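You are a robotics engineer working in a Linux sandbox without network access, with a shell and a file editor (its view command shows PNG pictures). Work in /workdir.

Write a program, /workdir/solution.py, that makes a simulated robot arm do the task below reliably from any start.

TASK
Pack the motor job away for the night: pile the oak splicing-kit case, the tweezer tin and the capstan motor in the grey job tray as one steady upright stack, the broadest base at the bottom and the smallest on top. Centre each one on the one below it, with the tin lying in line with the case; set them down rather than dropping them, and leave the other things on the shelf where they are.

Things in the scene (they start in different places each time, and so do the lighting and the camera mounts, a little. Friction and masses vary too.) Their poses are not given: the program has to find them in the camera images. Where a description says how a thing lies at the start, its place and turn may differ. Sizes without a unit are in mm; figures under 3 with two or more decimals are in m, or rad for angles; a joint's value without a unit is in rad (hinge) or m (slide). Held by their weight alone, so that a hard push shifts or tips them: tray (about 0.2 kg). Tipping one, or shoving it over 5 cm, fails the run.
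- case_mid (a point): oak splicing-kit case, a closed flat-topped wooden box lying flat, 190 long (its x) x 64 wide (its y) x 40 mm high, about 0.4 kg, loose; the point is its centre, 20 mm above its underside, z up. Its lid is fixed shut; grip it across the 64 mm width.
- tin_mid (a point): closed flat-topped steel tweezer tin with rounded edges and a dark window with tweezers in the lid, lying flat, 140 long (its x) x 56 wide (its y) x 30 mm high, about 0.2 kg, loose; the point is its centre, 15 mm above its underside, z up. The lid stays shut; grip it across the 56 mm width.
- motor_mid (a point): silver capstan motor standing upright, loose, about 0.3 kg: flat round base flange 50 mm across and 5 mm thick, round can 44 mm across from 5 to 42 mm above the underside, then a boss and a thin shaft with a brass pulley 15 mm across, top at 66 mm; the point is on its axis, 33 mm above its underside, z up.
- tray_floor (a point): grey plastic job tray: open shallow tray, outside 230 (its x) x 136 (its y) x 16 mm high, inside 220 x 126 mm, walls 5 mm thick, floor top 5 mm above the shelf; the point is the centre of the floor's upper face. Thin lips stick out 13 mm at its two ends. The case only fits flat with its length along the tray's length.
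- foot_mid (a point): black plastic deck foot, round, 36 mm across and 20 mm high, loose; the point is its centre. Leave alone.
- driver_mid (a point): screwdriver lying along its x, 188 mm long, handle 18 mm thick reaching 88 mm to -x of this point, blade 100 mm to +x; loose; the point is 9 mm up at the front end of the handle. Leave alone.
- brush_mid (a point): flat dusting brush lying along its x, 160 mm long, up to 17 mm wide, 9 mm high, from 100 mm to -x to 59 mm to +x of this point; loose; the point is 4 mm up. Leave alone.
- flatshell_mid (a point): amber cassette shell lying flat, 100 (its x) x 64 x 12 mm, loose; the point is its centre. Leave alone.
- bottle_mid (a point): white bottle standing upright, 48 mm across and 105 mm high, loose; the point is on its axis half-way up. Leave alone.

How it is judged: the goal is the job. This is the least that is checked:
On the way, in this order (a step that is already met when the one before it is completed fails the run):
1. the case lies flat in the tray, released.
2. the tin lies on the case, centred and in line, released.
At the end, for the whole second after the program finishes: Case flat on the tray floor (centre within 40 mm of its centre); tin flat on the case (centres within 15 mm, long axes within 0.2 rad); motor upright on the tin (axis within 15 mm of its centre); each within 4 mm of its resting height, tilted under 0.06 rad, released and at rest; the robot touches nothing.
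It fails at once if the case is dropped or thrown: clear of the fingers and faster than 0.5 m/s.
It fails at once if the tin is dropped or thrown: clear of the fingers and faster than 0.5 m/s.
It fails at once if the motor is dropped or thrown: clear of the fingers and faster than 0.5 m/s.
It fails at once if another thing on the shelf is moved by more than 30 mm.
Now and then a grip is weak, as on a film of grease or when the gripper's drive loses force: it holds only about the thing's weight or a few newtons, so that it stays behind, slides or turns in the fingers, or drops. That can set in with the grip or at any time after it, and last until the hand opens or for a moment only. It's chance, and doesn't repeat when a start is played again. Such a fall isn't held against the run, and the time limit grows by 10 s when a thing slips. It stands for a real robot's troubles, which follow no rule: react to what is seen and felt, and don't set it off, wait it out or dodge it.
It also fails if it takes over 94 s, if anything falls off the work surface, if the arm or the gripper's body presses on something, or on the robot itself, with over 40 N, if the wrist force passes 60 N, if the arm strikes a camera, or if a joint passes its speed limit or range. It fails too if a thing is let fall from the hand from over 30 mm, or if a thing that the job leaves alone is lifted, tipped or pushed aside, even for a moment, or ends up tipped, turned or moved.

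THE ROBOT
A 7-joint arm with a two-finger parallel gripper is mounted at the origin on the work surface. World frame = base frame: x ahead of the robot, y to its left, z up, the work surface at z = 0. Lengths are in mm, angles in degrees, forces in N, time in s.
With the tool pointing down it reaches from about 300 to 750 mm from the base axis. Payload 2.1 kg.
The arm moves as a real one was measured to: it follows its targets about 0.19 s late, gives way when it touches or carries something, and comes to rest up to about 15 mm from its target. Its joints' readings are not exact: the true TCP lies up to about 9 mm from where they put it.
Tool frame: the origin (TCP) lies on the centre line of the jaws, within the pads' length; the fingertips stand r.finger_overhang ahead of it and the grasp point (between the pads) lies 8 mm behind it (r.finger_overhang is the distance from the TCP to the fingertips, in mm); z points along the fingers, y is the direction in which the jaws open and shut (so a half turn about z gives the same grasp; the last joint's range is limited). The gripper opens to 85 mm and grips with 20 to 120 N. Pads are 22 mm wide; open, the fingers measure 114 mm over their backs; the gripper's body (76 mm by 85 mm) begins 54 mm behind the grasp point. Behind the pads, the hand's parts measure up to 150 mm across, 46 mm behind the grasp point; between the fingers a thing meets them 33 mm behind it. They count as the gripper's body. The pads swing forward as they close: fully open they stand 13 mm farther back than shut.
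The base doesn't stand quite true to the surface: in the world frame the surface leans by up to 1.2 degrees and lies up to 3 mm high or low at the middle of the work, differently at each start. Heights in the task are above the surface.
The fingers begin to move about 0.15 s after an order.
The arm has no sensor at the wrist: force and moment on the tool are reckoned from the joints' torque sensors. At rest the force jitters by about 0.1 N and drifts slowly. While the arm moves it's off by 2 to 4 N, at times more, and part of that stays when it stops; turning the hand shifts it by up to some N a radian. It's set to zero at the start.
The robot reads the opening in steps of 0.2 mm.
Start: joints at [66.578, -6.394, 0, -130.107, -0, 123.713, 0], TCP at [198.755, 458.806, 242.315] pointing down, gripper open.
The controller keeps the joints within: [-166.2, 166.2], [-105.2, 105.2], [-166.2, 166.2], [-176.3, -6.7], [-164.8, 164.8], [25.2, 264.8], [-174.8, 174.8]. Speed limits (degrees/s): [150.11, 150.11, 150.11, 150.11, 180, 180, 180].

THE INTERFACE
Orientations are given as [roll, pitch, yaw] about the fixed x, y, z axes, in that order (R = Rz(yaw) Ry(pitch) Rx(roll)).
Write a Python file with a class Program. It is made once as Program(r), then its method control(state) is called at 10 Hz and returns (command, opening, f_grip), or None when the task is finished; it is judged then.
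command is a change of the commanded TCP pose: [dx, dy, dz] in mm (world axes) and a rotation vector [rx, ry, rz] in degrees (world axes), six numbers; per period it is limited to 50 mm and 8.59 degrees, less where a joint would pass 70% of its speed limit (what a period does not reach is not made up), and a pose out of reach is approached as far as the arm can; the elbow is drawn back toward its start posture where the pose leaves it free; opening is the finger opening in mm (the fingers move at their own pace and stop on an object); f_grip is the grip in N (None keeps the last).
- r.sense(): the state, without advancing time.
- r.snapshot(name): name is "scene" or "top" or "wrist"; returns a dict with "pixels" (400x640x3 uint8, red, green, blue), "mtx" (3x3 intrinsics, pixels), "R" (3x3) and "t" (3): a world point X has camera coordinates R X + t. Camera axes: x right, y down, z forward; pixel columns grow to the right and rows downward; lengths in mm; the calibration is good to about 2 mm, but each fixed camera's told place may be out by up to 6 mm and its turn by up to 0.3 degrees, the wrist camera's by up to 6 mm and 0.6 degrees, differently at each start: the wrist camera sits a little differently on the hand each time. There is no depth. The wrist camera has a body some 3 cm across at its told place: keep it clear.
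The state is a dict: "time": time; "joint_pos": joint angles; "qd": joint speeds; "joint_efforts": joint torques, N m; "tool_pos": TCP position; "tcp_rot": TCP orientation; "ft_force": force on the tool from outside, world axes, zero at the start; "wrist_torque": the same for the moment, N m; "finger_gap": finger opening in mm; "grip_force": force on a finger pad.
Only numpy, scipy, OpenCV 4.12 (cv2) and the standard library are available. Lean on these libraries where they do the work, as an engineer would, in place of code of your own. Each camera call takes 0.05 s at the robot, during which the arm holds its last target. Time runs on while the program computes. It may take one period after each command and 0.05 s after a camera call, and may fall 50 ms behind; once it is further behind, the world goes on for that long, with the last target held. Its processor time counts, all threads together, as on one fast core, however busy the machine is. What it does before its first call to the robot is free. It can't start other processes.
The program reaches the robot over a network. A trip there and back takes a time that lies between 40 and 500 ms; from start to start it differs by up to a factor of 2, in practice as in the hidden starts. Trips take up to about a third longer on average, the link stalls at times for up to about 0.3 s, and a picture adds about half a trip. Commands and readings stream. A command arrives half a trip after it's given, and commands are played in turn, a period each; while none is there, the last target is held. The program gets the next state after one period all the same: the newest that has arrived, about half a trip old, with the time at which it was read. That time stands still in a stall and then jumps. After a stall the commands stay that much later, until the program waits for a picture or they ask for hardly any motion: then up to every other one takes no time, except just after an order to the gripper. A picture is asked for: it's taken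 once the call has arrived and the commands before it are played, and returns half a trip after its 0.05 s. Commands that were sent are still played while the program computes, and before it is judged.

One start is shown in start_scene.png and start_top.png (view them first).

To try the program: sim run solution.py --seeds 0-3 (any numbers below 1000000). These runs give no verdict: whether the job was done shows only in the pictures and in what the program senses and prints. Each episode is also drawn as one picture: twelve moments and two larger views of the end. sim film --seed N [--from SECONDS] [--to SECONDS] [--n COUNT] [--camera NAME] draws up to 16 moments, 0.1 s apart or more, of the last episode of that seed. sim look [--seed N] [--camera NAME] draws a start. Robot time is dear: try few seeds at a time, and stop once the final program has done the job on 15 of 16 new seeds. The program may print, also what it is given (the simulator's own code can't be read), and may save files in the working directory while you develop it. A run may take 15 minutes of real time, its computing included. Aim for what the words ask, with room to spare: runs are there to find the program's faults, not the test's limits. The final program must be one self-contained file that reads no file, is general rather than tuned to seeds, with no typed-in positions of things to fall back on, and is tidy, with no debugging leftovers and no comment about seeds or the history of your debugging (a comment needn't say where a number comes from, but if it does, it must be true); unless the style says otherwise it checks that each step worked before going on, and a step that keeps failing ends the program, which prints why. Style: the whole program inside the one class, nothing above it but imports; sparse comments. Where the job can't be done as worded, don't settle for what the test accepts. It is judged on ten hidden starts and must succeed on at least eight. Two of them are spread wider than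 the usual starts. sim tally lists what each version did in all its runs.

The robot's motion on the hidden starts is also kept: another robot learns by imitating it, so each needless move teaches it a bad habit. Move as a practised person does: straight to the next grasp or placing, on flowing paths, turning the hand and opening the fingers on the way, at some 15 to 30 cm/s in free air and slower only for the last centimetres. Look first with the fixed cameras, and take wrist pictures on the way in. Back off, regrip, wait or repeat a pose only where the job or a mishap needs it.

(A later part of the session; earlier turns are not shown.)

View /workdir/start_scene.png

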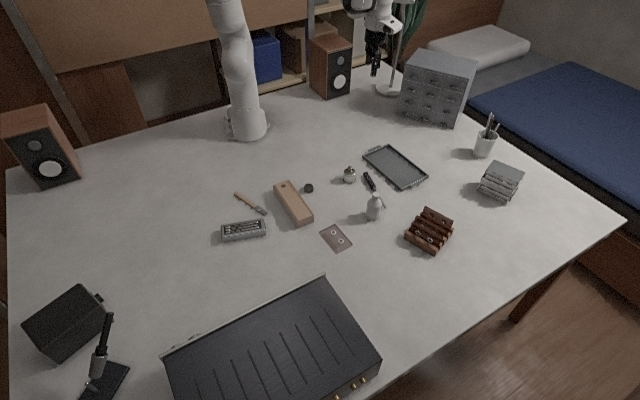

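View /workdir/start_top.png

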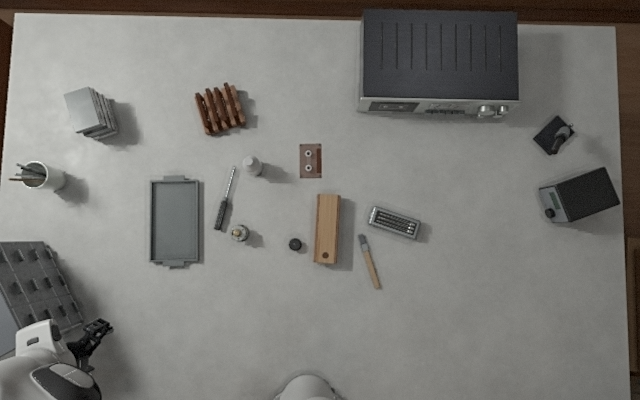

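```bash
cd /workdir; python3 - <<'E'
from ed import *
between("        else:  # the outside and the inside","        return np.vstack(parts)\n\n    def drum",'''        else:  # the outside of the tray's wall with its lips, and the inside
            for a, b, step, is_long, faces_eye in sides(0, 50):
                if is_long:
                    edge(a, b, 0 if faces_eye else height, step, self.DARK_INSIDE)
                else:
                    root, out = (b - a) * (width - 60) / 2 / width, (np.copysign(13, a[0]), 0)
                    path = np.array([a, a + root, a + root + out, b - root + out, b - root, b])
                    parts.append(self.polyline(np.c_[path, [height] * 6], step, self.DARK_INSIDE))
            for a, b, step, _, _ in sides(5, 50):
                edge(a, b, height, step)
''')
save()
E
python3 t6.py tray; python3 refit.py tray 0 1 3 5 6 9 10 11 12 15 16 >/dev/null; cat > t7.py <<'E'
from show import *
rng=np.random.default_rng(0)
for n in (5,6,7,8,9,11,12,13,14,15,16):
  d=load(n)
  for f in d['fits']:
    if f['name'] in('case','tin') and f['spread'][0]==16:
      pic=mk(d,f); R=[P.refine(pic,f['name'],f['frame']@P.frame([x,0,0]),(16,14,6,4,3)) for x in(-10,-5,0,5,10)]
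      D=np.array([P.pose(np.linalg.inv(f['frame'])@F) for F,q in R]); print(n,f['name'],'%.2f -> %.2f'%(f['q'],R[2][1]),D[2],D[:,0], P.pose(f['hand'])[4].round(1))
E
python3 t7.py
```

View /workdir/m.png

```text
0 7.0   q 0.41 minq 0.40 maxerr 4.9 z 3.3 dx 4.9 vs run [ 4.7 -0.3 -0.4] <<<<
1 7.8   q 0.33 minq 0.33 maxerr 5.1 z 7.5 dx 0.7 vs run [ 0.1 -5.5  0.1] <<<<
2 7.2   q 0.47 minq 0.46 maxerr 0.2 z 0.2 dx 0.1 vs run [ 0.1 -0.1 -0.1] 
3 6.9   q 0.44 minq 0.40 maxerr 4.9 z 0.2 dx 4.9 vs run [ 0.1 -0.2  0.2] <<<<
4 7.4   q 0.46 minq 0.44 maxerr 5.0 z 0.3 dx 5.0 vs run [0.1 0.2 0. ] <<<<
5 6.9   q 0.36 minq 0.36 maxerr 5.6 z 3.5 dx 5.0 vs run [ 5.  -0.2  1.7] <<<<
6 7.6   q 0.42 minq 0.42 maxerr 0.9 z 1.8 dx 0.2 vs run [-0.4 -2.4  3. ] 
7 9.4   q 0.38 minq 0.27 maxerr 10.1 z 1.6 dx 10.1 vs run [0.1 3.2 0.6] <<<<
8 11.5   q 0.47 minq 0.44 maxerr 0.7 z 1.8 dx 0.3 vs run [-0.3 -1.4 -0.1] 
9 9.4   q 0.26 minq 0.24 maxerr 5.0 z 1.8 dx 4.8 vs run [ 3.5 -5.1  1.1] <<<<
10 6.3   q 0.41 minq 0.40 maxerr 0.5 z 1.0 dx 0.3 vs run [ 0.1 -0.9  0.7] 
11 6.5   q 0.34 minq 0.32 maxerr 1.8 z 2.5 dx 0.3 vs run [-5.3  1.1  0.4] 
12 6.7   q 0.47 minq 0.47 maxerr 2.1 z 3.4 dx 0.3 vs run [ 0.2 -1.9  3. ] 
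12 11.6   q 0.25 minq 0.18 maxerr 27.3 z 4.2 dx 27.2 vs run [ 6.1  6.8 -3.5] <<<<
13 8.2   q 0.47 minq 0.41 maxerr 5.6 z 4.1 dx 5.3 vs run [-0.   0.4  1.8] <<<<
14 7.2   q 0.46 minq 0.41 maxerr 3.6 z 3.6 dx 0.5 vs run [-0.3 -2.4  1.5] <<<<
15 8.0   q 0.36 minq 0.29 maxerr 8.3 z 2.2 dx 5.1 vs run [ 0.  -0.2 -0.1] <<<<
16 7.8   q 0.37 minq 0.29 maxerr 5.1 z 2.2 dx 5.0 vs run [-1.   0.9  7.6] <<<<
5 case 0.43 -> 0.47 [ 4.74 -2.67 -1.   -0.27 -1.66  0.  ] [4.49 5.07 4.74 4.79 4.81] -1.7
5 tin 0.49 -> 0.51 [ 0.13 -1.79  2.44 -0.36  1.77  0.  ] [0.81 1.   0.13 0.48 0.32] -1.2
6 case 0.48 -> 0.48 [-1.15 -1.84 -3.23 -0.04  0.08  0.  ] [-1.18 -1.06 -1.15 -1.18 -1.02] -1.2
6 tin 0.46 -> 0.48 [-0.72 -0.99  0.73  0.03  2.48  0.  ] [ 0.16  0.54 -0.72  2.32  2.14] -0.6
7 case 0.42 -> 0.44 [ 2.73 -0.15 -0.83  0.3  -2.45 -0.  ] [2.83 2.9  2.73 2.83 3.24] -1.1
7 tin 0.48 -> 0.50 [ 1.56 -1.1   1.54 -0.03  1.14  0.  ] [2.18 1.76 1.56 1.43 1.61] -1.2
8 case 0.46 -> 0.48 [-1.01 -1.82 -1.92  0.11 -0.91  0.  ] [-0.8  -0.78 -1.01 -0.39 -0.57] -1.5
8 tin 0.49 -> 0.51 [-0.15 -1.51  1.31  0.4   1.7   0.  ] [ 0.27  0.31 -0.15  0.13  0.05] -1.0
9 case 0.40 -> 0.41 [ 1.9  -0.57 -1.39  0.12 -1.8   0.  ] [1.81 1.73 1.9  1.58 1.49] -1.2
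9 tin 0.48 -> 0.48 [ 1.86 -1.67  2.71 -0.48  1.34  0.  ] [2.66 2.12 1.86 1.92 2.06] -1.2
11 case 0.43 -> 0.43 [ 6.35  0.39 -4.42 -0.04 -0.04  0.  ] [3.87 6.8  6.35 7.1  6.77] -0.7
11 tin 0.45 -> 0.47 [ 0.58 -0.58  1.66 -0.26  2.33  0.  ] [1.07 0.4  0.58 0.25 1.51] -0.9
12 case 0.48 -> 0.49 [ 0.91 -1.94 -0.68 -0.44 -0.32  0.  ] [0.96 1.02 0.91 1.42 1.01] -1.5
12 tin 0.48 -> 0.49 [ 2.08 -1.49 -1.59 -0.24  0.44 -0.  ] [1.74 2.09 2.08 1.66 1.74] -0.4
13 case 0.48 -> 0.48 [ 3.11 -0.79 -1.64 -0.07 -0.42  0.  ] [2.42 3.72 3.11 3.49 3.66] -2.0
13 tin 0.49 -> 0.49 [ 1.15 -0.53 -0.51 -0.36  1.17  0.  ] [1.05 1.14 1.15 0.84 1.1 ] -0.5
14 case 0.44 -> 0.45 [ 0.31 -1.68 -2.66  0.03 -2.1   0.  ] [ 0.19 -0.05  0.31 -0.03  0.17] -1.5
14 tin 0.52 -> 0.52 [ 0.46 -0.06  0.52  0.12  0.8   0.  ] [0.25 0.61 0.46 0.45 0.47] -0.9
15 case 0.36 -> 0.36 [-0.61 -0.19  1.05  0.05 -0.06  0.  ] [-0.76 -0.69 -0.61 -0.25 -0.42] -1.6
15 tin 0.39 -> 0.40 [-2.21 -0.61 -2.74  1.2   1.97  0.  ] [-0.91 -2.09 -2.21 -2.05 -1.91] -1.3
16 case 0.44 -> 0.47 [ 0.91 -0.59 -1.06  0.27 -1.6   0.  ] [0.8  0.84 0.91 0.67 0.66] -1.3
16 tin 0.45 -> 0.46 [ 1.85 -0.85  2.75  0.3   1.72  0.  ] [3.93 3.89 1.85 2.01 2.24] -1.0
```

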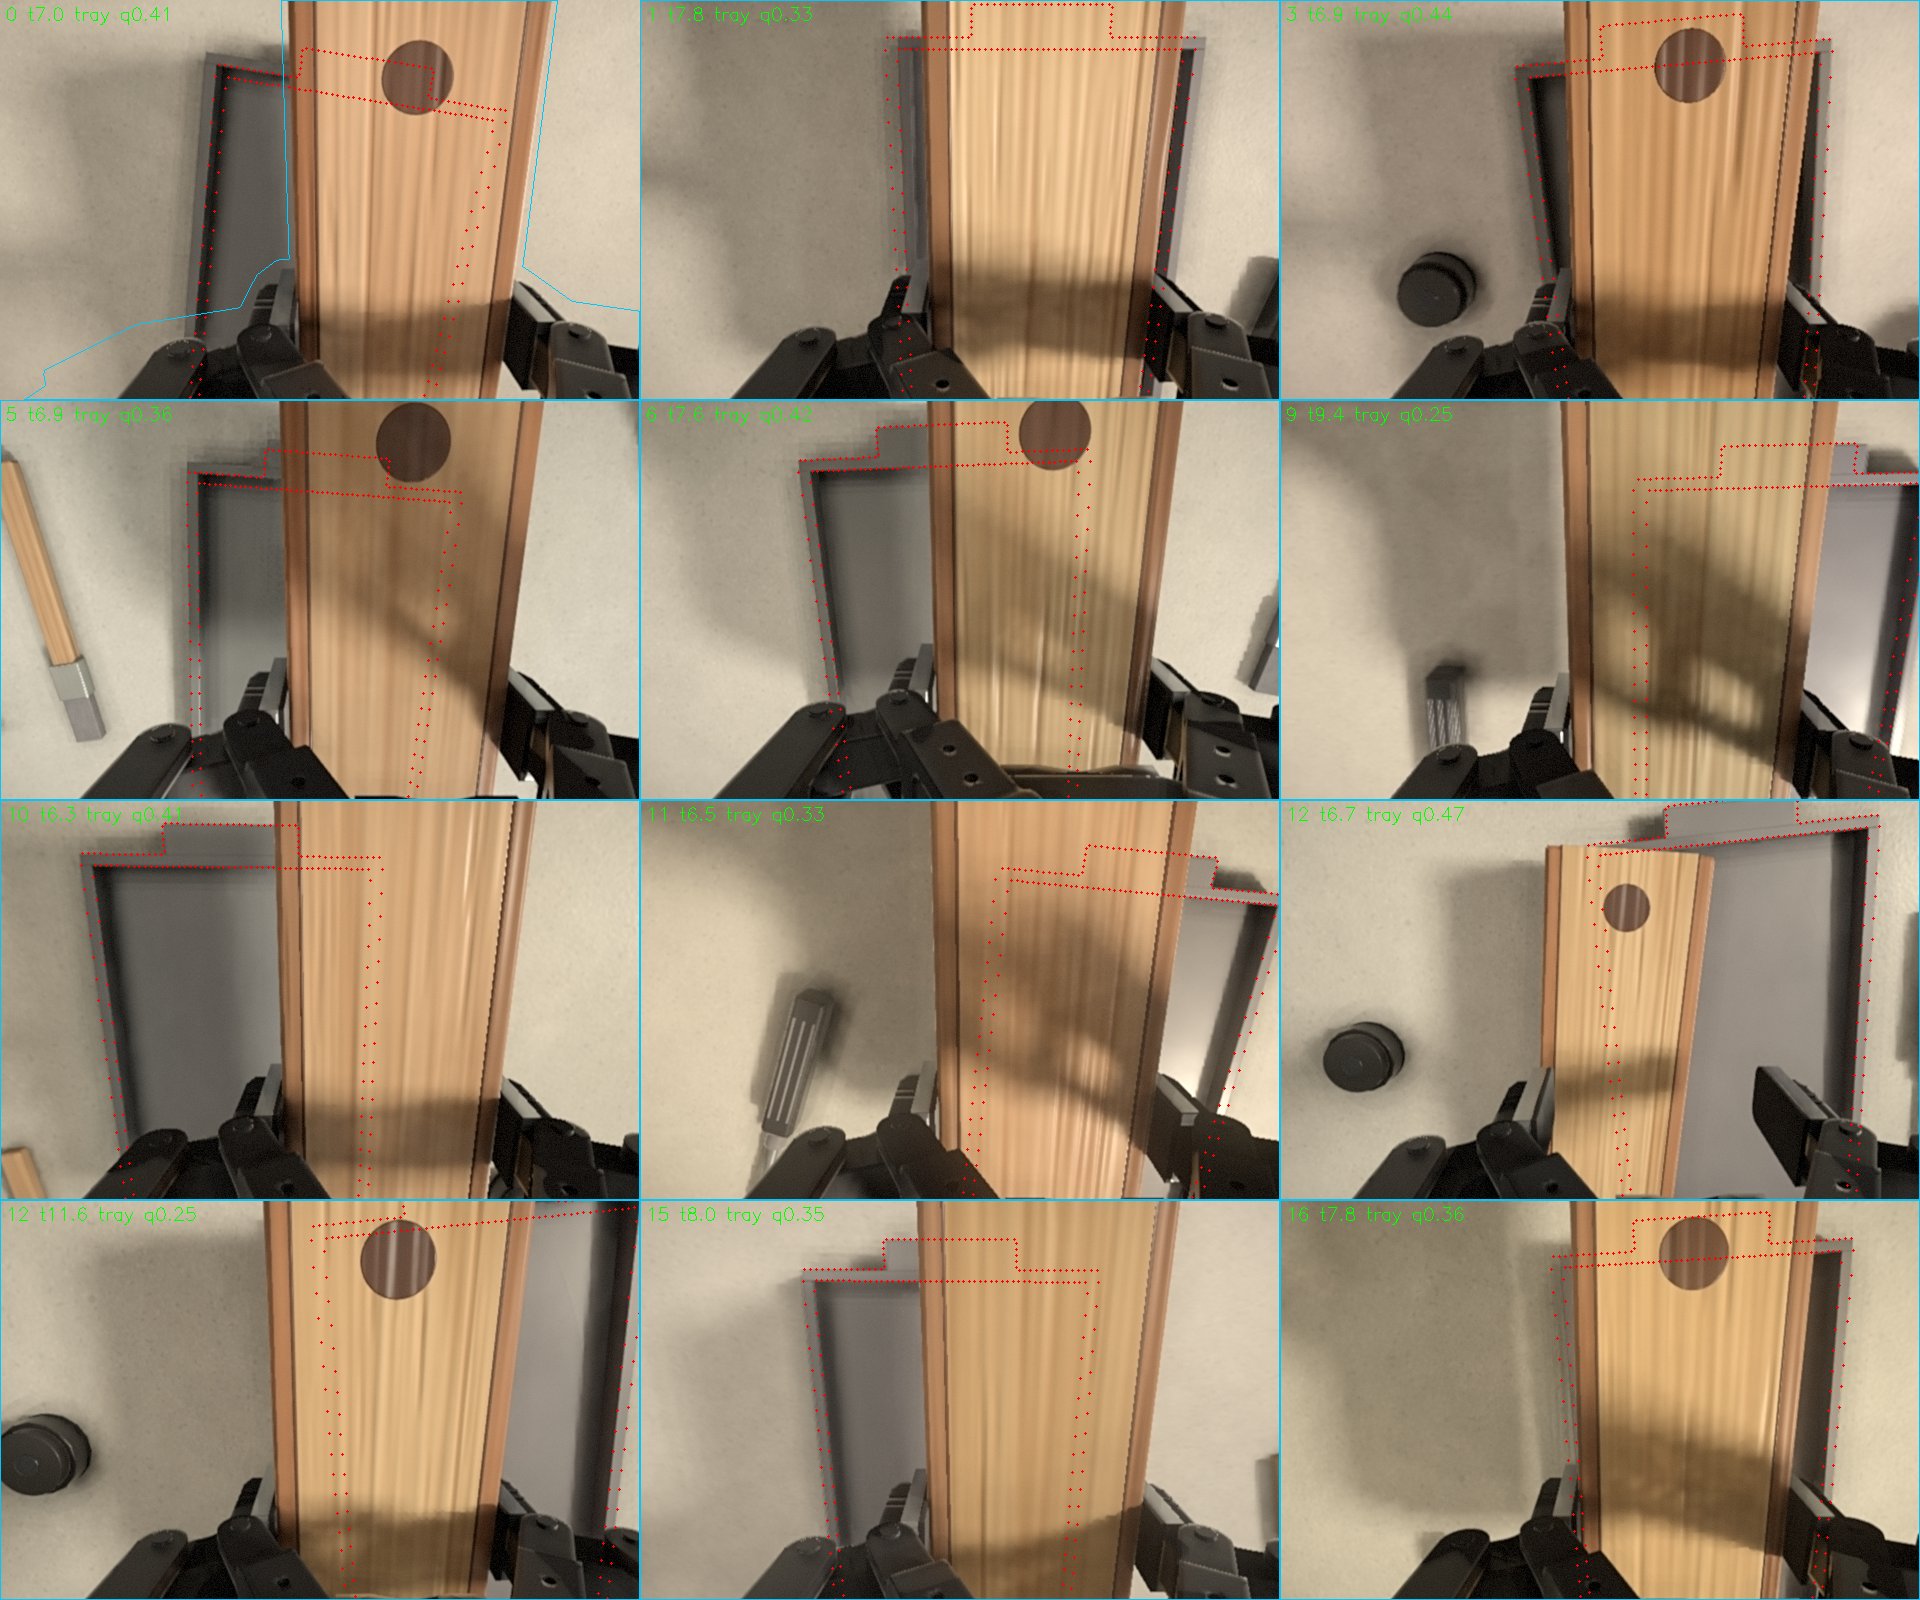

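```bash
cd /workdir; python3 - <<'E'
from ed import *
between('    def sight(self','    def survey','''    def sight(self, pic, name, spread):
        """Update a thing's place and yaw from a wrist picture; false if it is not to be seen there."""
        before = self.things[name]
        frame, quality = self.refine(pic, name, before, spread)
        if quality < self.SEEN[name]:
            return False
        self.things[name] = before @ self.frame(self.pose(np.linalg.inv(before) @ frame)[:4])
        if name in self.seen_from_afar:  # the others share most of the top camera's error
            self.seen_from_afar.remove(name)
            for other in self.seen_from_afar:
                self.things[other][:2, 3] += (frame - before)[:2, 3]
        return True

    def sight_tray(self, pic):
        """Place the tray from what shows of it beside the load; lengthwise only if an end is in view."""
        self.hide_thing(pic, self.held, pic["hand"] @ self.in_hand)
        ends = self.apply(self.things["tray"], np.outer([-0.5, 0.5], [self.SIZE["tray"][0], 0, 0]))
        end_shows = self.project(pic, ends)[:, 1].min() > 20
        if not self.sight(pic, "tray", (15 * end_shows, 20, 7, 3)):
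            print("The tray is unclear in the wrist picture; going by the top camera.")

''')
rep('''        if base == "tray" and not self.sight(pic, base, (22, 24, 8, 3)):
            print("The tray is unclear in the wrist picture; going by the top camera.")
''','''        if base == "tray":
            self.sight_tray(pic)
''')
rep('        self.things = {}\n','        self.things, self.seen_from_afar = {}, set(self.SIZE)\n')
rep('name, (16, 14, 6, 6))','name, (16, 14, 6, 5, 3))')
rep('''        self.stroke([0, 0, -55, 0, 0, 0], 10)
        yield from self.run_until(6)''','''        self.stroke([0, 0, -60, 0, 0, 0], 11)
        yield from self.run_until(6)''')
rep('hand[2, 3] + 95))','hand[2, 3] + 100))')
rep('SEEN = {"tray": 0.25, "case": 0.25, "tin": 0.3, "motor": 0.18}','SEEN = {"tray": 0.24, "case": 0.22, "tin": 0.28, "motor": 0.19}')
rep('''        if abs(self.state["finger_gap"] - width) > 6:
            raise self.Mishap("the fingers did not close on it")''','''        if not width - 3.5 < self.state["finger_gap"] < width + 6:
            raise self.Mishap("the fingers did not close squarely on it")''')
rep('if turned[1] > quality + 0.04:','if turned[1] > max(quality + 0.04, self.SURE[name]):')
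rep('"tin": 0.38, "motor": 0.22}','"tin": 0.38, "motor": 0.24}')
rep('''        self.things[name] = askew if askew_quality > quality + 0.04 else level
''','''        self.things[name] = askew if askew_quality > quality + 0.04 else level
        self.seen_from_afar.discard(name)
''')
save()
E
OMP_NUM_THREADS=1 python3 t1.py | cut -c1-40 | head -3; cat solution.py
```

View /workdir/m.png

```text
0 0.58 0.02 [2.7  2.22 0.08 0.65] [([0.0
1 0.77 0.02 [ 1.63 -3.77 -0.39  0.37] [(
2 0.69 0.02 [ 3.98  1.1  -1.99 -0.2 ] [(
from itertools import dropwhile

import cv2
import numpy as np
from numpy.lib.stride_tricks import sliding_window_view
from scipy import ndimage, signal
from scipy.spatial.transform import Rotation


class Program:
    """Stacks the case, the tin and the motor in the tray.

    A pose is [x, y, z, yaw, pitch, roll] or the same as a 4x4 frame. A thing's frame lies at the
    middle of its underside; the hand's is the tool frame turned over, so that its z points up.
    """

    STACK = ("tray", "case", "tin", "motor")
    # length, width, height; of the driver and the brush only the handles
    SIZE = {"case": (190, 64, 40), "tray": (230, 136, 16), "tin": (140, 56, 30), "shell": (100, 64, 12),
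            "brush": (110, 17, 9), "driver": (88, 18, 18), "motor": (50, 50, 66), "foot": (36, 36, 20),
            "bottle": (48, 48, 105)}
    # round things as stacked cylinders: radius, bottom, top
    DRUMS = {"motor": ((25, 0, 5), (22, 5, 36), (21.5, 36, 41.5), (7.5, 55, 63)), "foot": ((18, 0, 20),),
             "bottle": ((24, 0, 70), (11, 90, 105))}
    # width between the pads, height of the fingertips above the underside
    GRASP = {"case": (64, 18), "tin": (56, 13), "motor": (44, 24)}
    # quality of an edge fit at which a thing counts as seen, and as seen beyond doubt
    SEEN = {"tray": 0.24, "case": 0.22, "tin": 0.28, "motor": 0.19}
    SURE = {"case": 0.36, "tin": 0.38, "motor": 0.24}
    TRAY_FLOOR = 5
    DARK_INSIDE, PALE_INSIDE, WARM_INSIDE = -1, 1, 2  # kinds of edge; 0 is any contrast
    GRIP_FORCE, FIRM = 60, 25
    TRIES = 4
    CRUISE, TURN, CREEP = 25, 6, 2.5  # mm or degrees per period
    CELL, MAP_X, MAP_Y, MAP_Z = 3.5, 900, 660, 20

    class Mishap(Exception):
        """A step went wrong."""

    def __init__(self, r):
        cv2.setNumThreads(1)
        self.r = r
        self.rng = np.random.default_rng(0)
        self.banks = {name: {yaw: self.kernels(name, yaw) for yaw in ([0] if name in self.DRUMS else range(-90, 90, 10))}
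                      for name in self.SIZE}
        self.map_y, self.map_x = np.meshgrid(np.arange(self.MAP_Y, -self.MAP_Y, -self.CELL),
                                             np.arange(self.MAP_X, 150, -self.CELL))
        self.state, self.fresh = r.sense(), True
        self.goal = self.measured(self.state["tcp_rot"][2])
        self.sent, self.recent = self.goal, [self.goal] * 5
        self.queue = np.zeros((0, 6))
        self.bias, self.trim, self.trimming = np.zeros(6), np.zeros(6), np.ones(6)
        self.opening = 85
        self.told, self.mount = None, np.eye(4)
        self.things, self.seen_from_afar = {}, set(self.SIZE)
        self.held, self.in_hand = None, None
        self.steps = self.job()

    def control(self, state):
        self.fresh, self.state = state["time"] > self.state["time"], state
        try:
            next(self.steps)
        except StopIteration:
            return None
        except self.Mishap as why:
            print("Stopped:", why)
            return None
        return self.command(), self.opening, self.GRIP_FORCE

    # ---- the job

    def job(self):
        self.survey()
        mishaps = dict.fromkeys(self.STACK, 0)
        todo = self.unstacked()
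        grasp = self.approach(todo)
        while todo:
            name, base = todo[0]
            try:
                yield from self.pick(name, *grasp)
                yield from self.place(name, base)
                todo = todo[1:]
                grasp = self.approach(todo)
                yield from self.confirm(name, base)
            except self.Mishap as why:
                print(f"The {name}: {why}.")
                mishaps[name] += 1
                if mishaps[name] == self.TRIES:
                    raise self.Mishap(f"the {name} could not be stacked in {self.TRIES} tries")
                yield from self.recover(name, base)
                todo = self.unstacked()
                grasp = self.approach(todo)
        yield from self.run_until(0)
        print("Stack complete.")

    def unstacked(self):
        """Each thing and its base, from the lowest that is not in its place."""
        return list(dropwhile(lambda pair: self.stacked(*pair), zip(self.STACK[1:], self.STACK)))

    def stacked(self, name, base):
        x, y, z, yaw, *tilt = self.pose(np.linalg.inv(self.things[base]) @ self.things[name])
        skew = 0 if name in self.DRUMS else (yaw + 90) % 180 - 90
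        slack = (14, 22) if base == "tray" else (9, 8)
        return np.all(np.abs([x, y, z - self.seat(base), skew, *tilt]) < [*slack, 11, 6, 3, 3])

    def approach(self, todo):
        """Set off for the next thing, if there is one; returns the grasp."""
        if todo:
            name, base = todo[0]
            if any(self.rests_on(other, name) for other in self.STACK[self.STACK.index(name) + 1:]):
                raise self.Mishap(f"the {name} is out of place with something on top of it")
            hand, opening, yaw = self.choose_grasp(name, base)
            target = self.pose(self.things[name] @ hand, yaw)
            self.travel(self.offset(target, -8, self.SIZE[name][2] - hand[2, 3] + 100))
            return hand, opening

    def pick(self, name, hand, opening):
        width = self.GRASP[name][0]
        self.opening = opening
        yield from self.run_until(5)
        self.stroke([0, 0, -60, 0, 0, 0], 11)
        yield from self.run_until(6)
        if not self.sight(self.look("wrist"), name, (28, 28, 14, 7)):
            raise self.Mishap("it is not where it was expected")
        target = self.pose(self.things[name] @ hand, self.planned()[3])
        self.stroke((target - self.planned()) * [1, 1, 0, 1, 1, 1], 4)
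        self.stroke(target - self.planned(), 12)
        while self.goal[2] > self.things[name][2, 3] + self.SIZE[name][2] + 10:
            yield
        for _ in range(15):  # hold the descent only while a finger would land on the thing
            if abs(self.apply(np.linalg.inv(self.frame(target)), self.measured()[:3])[1]) < (opening - width) / 2 - 1:
                break
            self.queue = np.pad(self.queue, ((1, 0), (0, 0)))
            yield
        unloaded = self.state["ft_force"][2]
        while len(self.queue):
            yield
            if self.state["ft_force"][2] - unloaded > 8:
                raise self.Mishap("the fingers met something on the way down")
        self.opening = width - 14
        yield from self.wait_for(lambda: self.state["grip_force"] > self.FIRM or self.state["finger_gap"] < width - 6, 12)
        if not width - 3.5 < self.state["finger_gap"] < width + 6:
            raise self.Mishap("the fingers did not close squarely on it")
        if self.state["grip_force"] < self.FIRM:
            raise self.Mishap("the grip is weak")
        in_hand = self.pose(np.linalg.inv(self.frame(self.measured())) @ self.things[name])
        self.held, self.in_hand = name, self.frame(in_hand * [1, 0, 1, 0, 1, 0])

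    def place(self, name, base):
        yaw = self.choose_set_down(name, base, self.planned()[3], self.in_hand)[1]
        target = self.set_down(name, base, yaw, self.in_hand)
        lead_in = self.offset(target, 0, 56)
        if base == "tray":  # coming in on a slant lets the camera see a corner of the tray past the case
            side = self.apply(np.linalg.inv(self.frame(target)), self.planned()[:3])[1]
            lead_in[:2] = self.apply(self.frame(target), [-36, np.copysign(24, side), 0])[:2]
        self.travel(lead_in)
        yield from self.run_until(3 if base == "tray" else 5)
        self.stroke(self.offset(target, 0, 32) - self.planned(), 8)
        yield from self.run_until(6 if base == "tray" else 4)
        pic = self.look("wrist")
        self.check_in_hand(pic)
        if base == "tray":
            self.sight_tray(pic)
        if not (yield from self.lower(name, base, yaw)):
            print(f"The {name}: it touched down too early.")
            self.stroke([0, 0, 20, 0, 0, 0], 4)
            yield from self.run_until(0)
            self.trimming[:] = 1
            self.check_in_hand(self.look("wrist"))
            yield from self.lower(name, base, yaw)
        yield from self.release(name, base)

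    def lower(self, name, base, yaw):
        """Bring the load down until it rests; false if that happens well above its base."""
        doubt = 14 if base == "tray" else 7
        target = self.set_down(name, base, yaw, self.in_hand)
        change = target - self.planned()
        periods = max(4, self.periods(np.abs(change[3:]).max() * self.CRUISE / self.TURN))
        self.stroke(change * [1, 1, 0, 1, 1, 1], periods)
        self.stroke([0, 0, change[2] + doubt, 0, 0, 0], periods + 4)
        creep = np.r_[0.3, 0.7, np.ones(int((doubt + 35) / self.CREEP))] * self.CREEP
        self.queue_up(np.outer(creep, [0, 0, -1, 0, 0, 0]), len(self.queue) - 3)
        forces, heights = [self.state["ft_force"][2]], [self.measured()[2]]
        while len(self.queue):
            yield
            self.check_grip()
            if len(self.queue) <= len(creep):
                self.trimming[2] = 0
            if self.fresh:
                forces.append(self.state["ft_force"][2])
                heights.append(self.measured()[2])
                stalled = heights[-2] - heights[-1] < 1.3 and heights[-1] - self.goal[2] > 8
                if stalled and forces[-1] - min(forces[-10:]) > 3.5:
                    self.queue, self.trimming[:] = self.queue[:0], 0
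                    self.trim[:2] *= 0.6  # at rest the arm would creep on toward the full trim
                    self.stroke([0, 0, heights[-1] - 5 - self.goal[2], 0, 0, 0], 1)
                    return heights[-1] < target[2] + doubt + 5
        raise self.Mishap("it found nothing to rest on")

    def release(self, name, base):
        length, _, height = self.SIZE[name]
        width = self.GRASP[name][0]
        rest = self.pose(self.frame(self.measured()) @ self.in_hand)
        self.things[name] = self.frame(rest[:4])
        if base == "tray":
            self.things[base][2, 3] = rest[2] - self.seat(base)
        self.held, self.opening = None, min(85, width + 20)
        yield from self.wait_for(lambda: self.state["finger_gap"] > width + 4, 15)
        rise = rest[2] + height + max(50, length / 2) - self.planned()[2]
        self.stroke(self.offset(self.planned(), -12, rise) - self.planned(), 10)
        yield from self.run_until(6)
        self.trimming[:] = 1
        yield from self.run_until(4)

    def confirm(self, name, base):
        """Look back at the thing just set down while the hand leaves."""
        yield from self.run_until(len(self.queue) - 4)
        if not self.sight(self.look("wrist"), name, (16, 14, 6, 5, 3)):
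            raise self.Mishap("it is not where it was set down")
        if not self.stacked(name, base):
            raise self.Mishap(f"it does not sit squarely on the {base}")

    def check_grip(self):
        if self.held and self.state["finger_gap"] < self.GRASP[self.held][0] - 6:
            carried = self.pose(self.frame(self.measured()) @ self.in_hand)
            if np.hypot(*(carried[:2] - self.things[self.held][:2, 3])) > 15:
                self.things[self.held] = self.frame([*carried[:2], self.ground(carried[:2], self.held), carried[3]])
            raise self.Mishap("it slipped out of the fingers")

    def check_in_hand(self, pic):
        """Follow the load if it has slid or turned between the pads."""
        name, hand = self.held, pic["hand"]
        frame, quality = self.refine(pic, name, hand @ self.in_hand, (6 * (name != "case"), 1.5, 8, 1, 5))
        if quality < self.SURE[name]:
            starts = [hand @ self.frame([0, 0, 0, 0, pitch]) @ self.frame([0, 0, -5]) @ self.in_hand for pitch in range(-48, 49, 16)]
            rough = max((self.refine(pic, name, start, (10, 0, 14, 0, 10), 1) for start in starts), key=lambda fit: fit[1])
            turned = self.refine(pic, name, rough[0], (4, 1.5, 4, 1, 4))
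            if turned[1] > max(quality + 0.04, self.SURE[name]):
                frame, quality = turned
        seen, known = self.pose(np.linalg.inv(hand) @ frame) * [1, 0, 1, 0, 1, 0], self.pose(self.in_hand)
        if name == "case":  # its ends are out of view
            seen[0] = known[0] - known[2] * np.radians(known[4] - seen[4])
        if abs(seen[4] - known[4]) < 4:
            seen[4] = known[4]
        if quality > self.SEEN[name]:
            self.in_hand = self.frame(seen)

    def recover(self, name, base):
        """Let go and find the thing again: from above where it should be, or else with the top camera."""
        self.queue = np.outer([0.6, 0.25], self.queue[:1].sum(0))
        width = self.GRASP[name][0]
        self.held, self.opening = None, min(85, max(width + 22, self.state["finger_gap"] + 12))
        self.trimming[:] = 1
        yield from self.wait_for(lambda: self.state["finger_gap"] > self.opening - 10, 10)
        if (yield from self.inspect(name, base)):
            return
        bearing = np.degrees(np.arctan2(self.things[name][1, 3], self.things[name][0, 3]))
        aside = self.offset([0, 0, 230, np.clip(bearing + np.copysign(50, bearing), -72, 72), 0, 0], 370, 0)
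        aside[3] = np.clip(self.planned()[3], aside[3] - 90, aside[3] + 90)
        self.travel(aside)
        yield from self.run_until(0)
        self.find_again(name)
        if not (yield from self.inspect(name, base)):
            raise self.Mishap(f"the {name} is lost, or no longer the right way up")

    def inspect(self, name, base):
        """Search for a thing from above its supposed place, where it may lie turned or askew."""
        x, y, z, yaw = self.pose(self.things[name])[:4]
        now = self.planned()[3]
        views = [self.offset([x, y, z, yaw + 180 * k, 0, 0], -8, self.SIZE[name][2] + 100) for k in (-1, 0, 1)]
        self.travel(min(views, key=lambda view: self.turn_cost(view, now)))
        yield from self.run_until(0)
        yield
        pic = self.look("wrist")
        starts = [self.frame([x + dx, y + dy, self.ground((x + dx, y + dy), name), yaw + turn])
                  for dx, dy in ((0, 0), (30, 30), (30, -30), (-30, 30), (-30, -30))
                  for turn in ([0] if name in self.DRUMS else [-16, 0, 16])]
        frame, _ = max((self.refine(pic, name, start, (22, 22, 12, 9), 1) for start in starts), key=lambda fit: fit[1])
        level, quality = self.refine(pic, name, frame, (5, 5, 8, 3))
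        askew, askew_quality = self.refine(pic, name, frame, (8, 8, 14, 3, 12, 12), 3)
        if max(quality, askew_quality) < self.SURE[name]:
            return False
        self.things[name] = askew if askew_quality > quality + 0.04 else level
        self.seen_from_afar.discard(name)
        if np.hypot(*(self.things[name] - self.things[base])[:2, 3]) < 100:
            self.hide_thing(pic, name, self.things[name])
            self.sight(pic, base, (20, 20, 5, 8))
< truncated lines 291-600 >
... self.things[name][1, 3]) < 300
        for other in self.SIZE:
            if other not in (name, "tray") and not (other in self.STACK and self.ground(self.things[other][:2, 3], name)):
                self.blank(other, top, cues)
        self.locate(name, top, scene, cues)

    def locate(self, name, top, scene, cues):
        area = cues["free"] > 0
        if name in self.STACK:
            area &= np.hypot(self.map_x, self.map_y) < 790
        if name == "bottle":
            area &= cv2.blur(cues["pale"], (9, 9)) > 0.5
        options = []
        for score, x, y, yaw in self.match(cues, name, area, {"bottle": 30, "motor": 4}.get(name, 2)):
            frame = self.lifted(top, name, x, y, yaw, self.ground((x, y), name) if name in self.things else 0)
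            if name in ("bottle", "motor"):
                frame, quality = self.refine(top, name, frame, (10, 10), 1)
                score = score / 3 + quality + (self.refine(scene, name, frame, (15, 15), 1)[1] if quality > 0.12 else 0)
            options.append((score, frame))
        score, frame = max(options, key=lambda option: option[0], default=(0, np.eye(4)))
        if name in self.STACK and score < 0.2:
            raise self.Mishap(f"the {name} is not to be seen")
        self.things[name] = self.refine(top, name, frame, (10, 10, 0, 8))[0] if name in self.STACK[:3] else frame

    def blank(self, name, pic, cues):
        """Wipe a thing that has been found from the maps."""
        length, width, height = self.SIZE[name]
        corners = [(x * (length / 2 + 4), y * (width / 2 + 4), z) for x in (-1, 1) for y in (-1, 1) for z in (0, height)]
        rays = self.apply(self.things[name], corners) - pic["eye"]
        spots = pic["eye"] + rays * (self.MAP_Z - pic["eye"][2]) / rays[:, 2:]
        hull = cv2.convexHull(np.int32(np.round(((self.MAP_Y, self.MAP_X) - spots[:, 1::-1]) / self.CELL)))
        for cue in cues.values():
            cv2.fillConvexPoly(cue, hull, 0)

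    def lifted(self, pic, name, x, y, yaw, z):
        """The frame of a thing standing at height z whose top face appears at x, y in the map."""
        face = {"motor": 52, "bottle": 62}.get(name, self.SIZE[name][2])
        ray = np.array([x, y, self.MAP_Z]) - pic["eye"]
        return self.frame([*(pic["eye"] + ray * (z + face - pic["eye"][2]) / ray[2])[:2], z, yaw])

    def cues(self, pic):
        """Maps of the surface, seen from above, of the traits that tell the things apart."""
        def ramp(value, zero, one):
            return np.clip((value - zero) / (one - zero), 0, 1)

        plane = [[0, -self.CELL, self.MAP_X], [-self.CELL, 0, self.MAP_Y], [0, 0, self.MAP_Z], [0, 0, 1]]
        size = self.map_x.shape[::-1]
        rgb = cv2.warpPerspective(pic["rgb"], pic["mtx"] @ pic["view"][:3] @ plane, size,
                                  flags=cv2.WARP_INVERSE_MAP | cv2.INTER_CUBIC, borderMode=cv2.BORDER_REPLICATE)
        rgb /= np.median(rgb[40:-40:3, 60:-60:3], (0, 1))
        grey = rgb.mean(2)
        shelf = cv2.medianBlur(np.clip(grey[::3, ::3] * 128, 1, 255).astype(np.uint8), 35)
        light = grey / cv2.resize(cv2.GaussianBlur(shelf / np.float32(128), (0, 0), 2), size)
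        warm = (rgb[..., 0] - rgb[..., 2]) / (grey + 0.15)
        yellow = (rgb[..., 1] - rgb[..., 2]) / (grey + 0.15)
        plain = ramp(warm, 0.2, 0.08)
        gx, gy = (cv2.Sobel(light, cv2.CV_32F, *order, scale=1 / 8) for order in ((1, 0), (0, 1)))
        power = gx * gx + gy * gy + 0.012 ** 2
        reach = np.hypot(self.map_x, self.map_y)
        return {"free": np.float32((reach > 250) & (reach < 860) & (abs(self.map_x - 515) < 315) & (abs(self.map_y) < 590)),
                "oak": ramp(warm, 0.1, 0.22) * ramp(light, 0.5, 0.7),
                "amber": ramp(warm, 0.03, 0.12) * ramp(light, 0.95, 0.8),
                "grey": ramp(light, 0.95, 0.7) * plain,
                "black": ramp(light, 0.7, 0.4) * plain,
                "pale": ramp(light, 0.6, 0.85) * plain,
                "busy": ramp(np.abs(light - cv2.medianBlur(light, 5)), 0.02, 0.12) * plain,
                "brass": ramp(yellow, 0.02, 0.1),
                "edge": (gx * gx + gy * gy) / power,
                "cos2": (gx * gx - gy * gy) / power, "sin2": 2 * gx * gy / power}

    def kernels(self, name, yaw):
        length, width, _ = self.SIZE[name]
        n = int((np.hypot(length, width) / 2 + 14) / self.CELL)
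        y, x = np.meshgrid(*[-self.CELL * np.arange(-n, n + 1, dtype=np.float32)] * 2)
        c, s = np.cos(np.radians(yaw)), np.sin(np.radians(yaw))
        if name in self.DRUMS:
            outside = np.hypot(x, y) - width / 2
        else:
            outside = np.maximum(abs(c * x + s * y) - length / 2, abs(c * y - s * x) - width / 2)

        def band(inner, outer):
            inside = np.float32((outside >= inner) & (outside < outer))
            return inside / inside.sum()

        if name == "tray":
            return {"grey": band(-99, 0) - band(2, 12), "busy": band(-6, 2) - 2 * band(-99, -12)}
        if name == "motor":
            return {"brass": band(-99, -15) - 2 * band(-8, 8), "busy": band(-99, 0) - band(6, 14)}
        if name == "bottle":
            rim, angle = band(-2, 4), 2 * np.arctan2(x, y)
            return {"cos2": rim * np.cos(angle), "sin2": rim * np.sin(angle), "pale": band(-99, -4) / 2,
                    "edge": band(-99, -4) / 2}
        cue = {"case": "oak", "brush": "oak", "tin": "busy", "shell": "amber", "driver": "black", "foot": "black"}[name]
        return {cue: band(-99, 0) - band(2, 12)}

    def match(self, cues, name, area, count):
        """The likeliest places of a thing in the maps, each as score, x, y, yaw."""
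        bank = self.banks[name]
        stacks = {cue: np.array([kernel[cue] for kernel in bank.values()]) for cue in bank[0]}
        any_turn = sum(signal.fftconvolve(cues[cue], stack.mean(0), "same") for cue, stack in stacks.items())
        any_turn[~area] = -9
        peaks = np.argwhere((any_turn == cv2.dilate(any_turn, np.ones((9, 9)))) & area)
        slack, found = 0 if name in self.DRUMS else 9, []
        for i, j in peaks[np.argsort(-any_turn[tuple(peaks.T)])[:count]]:
            scores = 0
            for cue, stack in stacks.items():
                crop = cv2.getRectSubPix(cues[cue], (stack.shape[1] + 2 * slack,) * 2, (float(j), float(i)))
                scores = scores + np.tensordot(sliding_window_view(crop, stack.shape[1:]), stack, ((2, 3), (1, 2)))
            di, dj, turn = np.unravel_index(scores.argmax(), scores.shape)
            found.append((scores.max(), self.MAP_X - self.CELL * (i + di - slack),
                          self.MAP_Y - self.CELL * (j + dj - slack), list(bank)[turn]))
        return found

    @staticmethod
    def polyline(corners, step, kind=0):
        """Points along straight edges, each with the edge's direction and kind."""
        parts = []
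        for a, b in zip(np.array(corners[:-1], float), np.array(corners[1:], float)):
            length = np.linalg.norm(b - a)
            n = max(2, round(length / step))
            parts.append(np.c_[a + np.outer(np.arange(n) + 0.5, b - a) / n, np.tile([*(b - a) / length, kind], (n, 1))])
        return np.vstack(parts)

    def outline(self, name, eye):
        """The edges of a thing that show from a point given in its own frame."""
        if name in self.DRUMS:
            return self.drum_outline(name, eye)
        length, width, height = self.SIZE[name]

        def sides(inset, end_points):
            half = length / 2 - inset, width / 2 - inset
            corners = np.array([(1, 1), (-1, 1), (-1, -1), (1, -1), (1, 1)]) * half
            for a, b in zip(corners, corners[1:]):
                is_long = a[1] == b[1]
                step = np.linalg.norm(b - a) / (22 if is_long else end_points)
                yield a, b, step, is_long, (eye[:2] - (a + b) / 2) @ (a + b) > 0

        def edge(a, b, z, step, kind=0):
            parts.append(self.polyline([(*a, z), (*b, z)], step, kind))

        parts = []
        if name == "case":  # a pale lid between two lower rails
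            for a, b, step, is_long, faces_eye in sides(0, 18):
                edge(a, b, 0 if faces_eye else height - 2 * is_long, step, self.WARM_INSIDE)
                if faces_eye:
                    edge(a, b, height - 2 * is_long, step)
            for a, b, step, is_long, _ in sides(6.3, 1):
                if is_long:
                    edge(a, b, height, step, self.PALE_INSIDE)
        elif name == "tin":  # a rounded body and the window in its lid
            for a, b, step, _, faces_eye in sides(1, 14):
                edge(a, b, 2 if faces_eye else height - 2, 2 * step)
            for a, b, step, _, _ in sides(10, 14):
                edge(a, b, height, step, self.DARK_INSIDE)
        else:  # the outside of the tray's wall with its lips, and the inside
            for a, b, step, is_long, faces_eye in sides(0, 50):
                if is_long:
                    edge(a, b, 0 if faces_eye else height, step, self.DARK_INSIDE)
                else:
                    root, out = (b - a) * (width - 60) / 2 / width, (np.copysign(13, a[0]), 0)
                    path = np.array([a, a + root, a + root + out, b - root + out, b - root, b])
                    parts.append(self.polyline(np.c_[path, [height] * 6], step, self.DARK_INSIDE))
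            for a, b, step, _, _ in sides(5, 50):
                edge(a, b, height, step)
        return np.vstack(parts)

    def drum_outline(self, name, eye):
        drums, facing, reach, parts = self.DRUMS[name], np.arctan2(eye[1], eye[0]), np.hypot(*eye[:2]), []
        for radius, bottom, top in drums:
            pulley = name == "motor" and radius < 10
            a = facing + np.linspace(-np.pi, np.pi, 44 if pulley else int(radius * 1.4), endpoint=False)
            near = np.cos(a - facing) > 0.1
            for z, b in ((top, a[~near] if pulley else a), (bottom, a[near])):
                parts.append(np.c_[radius * np.cos(b), radius * np.sin(b), np.full_like(b, z), -np.sin(b), np.cos(b),
                                   np.zeros_like(b), np.full_like(b, self.WARM_INSIDE * pulley)])
            if reach > 0.25 * eye[2] and top - bottom > 15:
                for b in facing + np.arccos(radius / reach) * np.array([-1, 1]):
                    x, y = radius * np.cos(b), radius * np.sin(b)
                    parts.append(self.polyline([(x, y, bottom), (x, y, top)], 6))
        edges = np.vstack(parts)
        for radius, bottom, top in drums:
            points, z = edges[:, None, :3], np.linspace(bottom + 0.1, top, 6)[:, None]
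            through = points + (eye - points) * (z - points[..., 2:]) / (eye[2] - points[..., 2:])
            edges = edges[((points[..., 2] >= z.T) | (np.linalg.norm(through[..., :2], axis=2) > radius - 0.5)).all(1)]
        return edges

    def refine(self, pic, name, frame, spread, passes=2):
        spread = np.array([*spread, 0, 0, 0, 0][:6], float)
        if name == "motor":
            frame = self.centre_on_pulley(pic, frame, max(spread[:3]) * 1.3)
            spread[:4] = np.minimum(spread[:4], (3 + spread[2] / 3, 3 + spread[2] / 6, np.inf, 0))
        return self.fit(pic, self.outline(name, self.apply(np.linalg.inv(frame), pic["eye"])), frame, spread, passes)

    def centre_on_pulley(self, pic, frame, reach):
        """Shift the motor to put its pulley on the nearby spot of brass; its rings alone are too alike."""
        radius, bottom, top = self.DRUMS["motor"][-1]
        pulley = self.apply(frame, [0, 0, (bottom + top) / 2])
        scale = pic["mtx"][0, 0] / self.apply(pic["view"], pulley)[2]
        uv, n = self.project(pic, pulley), int(np.clip(reach * scale, 2, 100))
        rim = int(2 * radius * abs(scale)) + 1
        yellow = cv2.getRectSubPix(pic["yellow"], (2 * (n + rim) + 1,) * 2, tuple(uv))
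        spot = cv2.blur(yellow, (rim // 2 | 1,) * 2) - cv2.blur(yellow, (2 * rim + 1,) * 2)
        uv += np.array(cv2.minMaxLoc(spot[rim:-rim, rim:-rim])[3]) - n
        ray = pic["view"][:3, :3].T @ np.linalg.solve(pic["mtx"], [*uv, 1])
        moved = frame.copy()
        moved[:3, 3] += pic["eye"] + ray * (pulley[2] - pic["eye"][2]) / ray[2] - pulley
        return moved

    def fit(self, pic, edges, frame, spread, passes=2):
        """Move a model within the spread of its pose until its edges lie on the picture's: frame, quality."""
        shift, reach = np.zeros(6), spread
        crowd = 400 if np.count_nonzero(spread) > 2 else 100

        def pixels(change, points=edges[:, :3]):
            return self.project(pic, self.apply(frame @ self.frame(change), points))

        for _ in range(passes):
            uv = pixels(shift)
            along = pixels(shift, edges[:, :3] + edges[:, 3:6]) - uv
            along /= np.linalg.norm(along, axis=1, keepdims=True)
            across = along[:, ::-1] * (1, -1)
            gain = np.array([((pixels(shift + unit) - uv) * across).sum(1) for unit in np.eye(6)])
            span = int(np.clip(np.linalg.norm(gain.T * reach, axis=1).max(), 4, 90)) + 2
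            grid = np.float32(uv[:, None] + across[:, None] * np.arange(-span, span + 0.1, 0.5)[:, None])
            strips = sum(cv2.remap(pic["tones"], grid + np.float32(k * along[:, None]), None, cv2.INTER_LINEAR,
                                   borderMode=cv2.BORDER_REPLICATE) for k in range(-2, 3)) / 5
            slope = 2 * ndimage.gaussian_filter1d(strips, 1.4, axis=1, order=1)
            kind = edges[:, 6:]
            strength = np.where(kind == self.WARM_INSIDE, np.maximum(0, 2 * slope[..., 1]),
                                np.hypot(slope[..., 0], 2 * slope[..., 1]) * (slope[..., 0] * kind >= 0))
            proof = strength / (strength + 0.04)
            proof -= 0.7 * ndimage.gaussian_filter1d(proof, 10, axis=1)
            shown = cv2.remap(pic["hidden"], grid, None, cv2.INTER_NEAREST, borderValue=1) == 0
            proof *= shown
            in_view = max(shown[:, 2 * span].sum(), 20)
            rows = np.arange(len(proof))
            swarm = self.rng.uniform(-1, 1, (3 * crowd, 6)) * reach
            for blur in np.geomspace(max(span / 7, 1), 0.3, 7):
                table = ndimage.gaussian_filter1d(proof, 2 * blur, axis=1)
                score = table[rows, np.clip(2 * (swarm @ gain + span) + 0.5, 0, 4 * span).astype(int)].sum(1) / in_view
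                cost = 0.03 / (1 + blur) * (((shift + swarm) / (spread + 1e-9)) ** 2).sum(1)
                order = np.argsort(cost - score)[:crowd // 10]
                elite, quality = swarm[order], score[order[0]]
                jitter = np.minimum(reach / 3, 0.6 * blur / (np.sqrt((gain ** 2).mean(1)) + 1e-9))
                a, b, c = elite[self.rng.integers(len(elite), size=(3, crowd))]
                swarm = np.vstack([elite, a + 0.4 * (b - c) + self.rng.normal(size=(crowd, 6)) * jitter])
            shift, reach = shift + elite[0], reach / 5
        return frame @ self.frame(shift), quality
```

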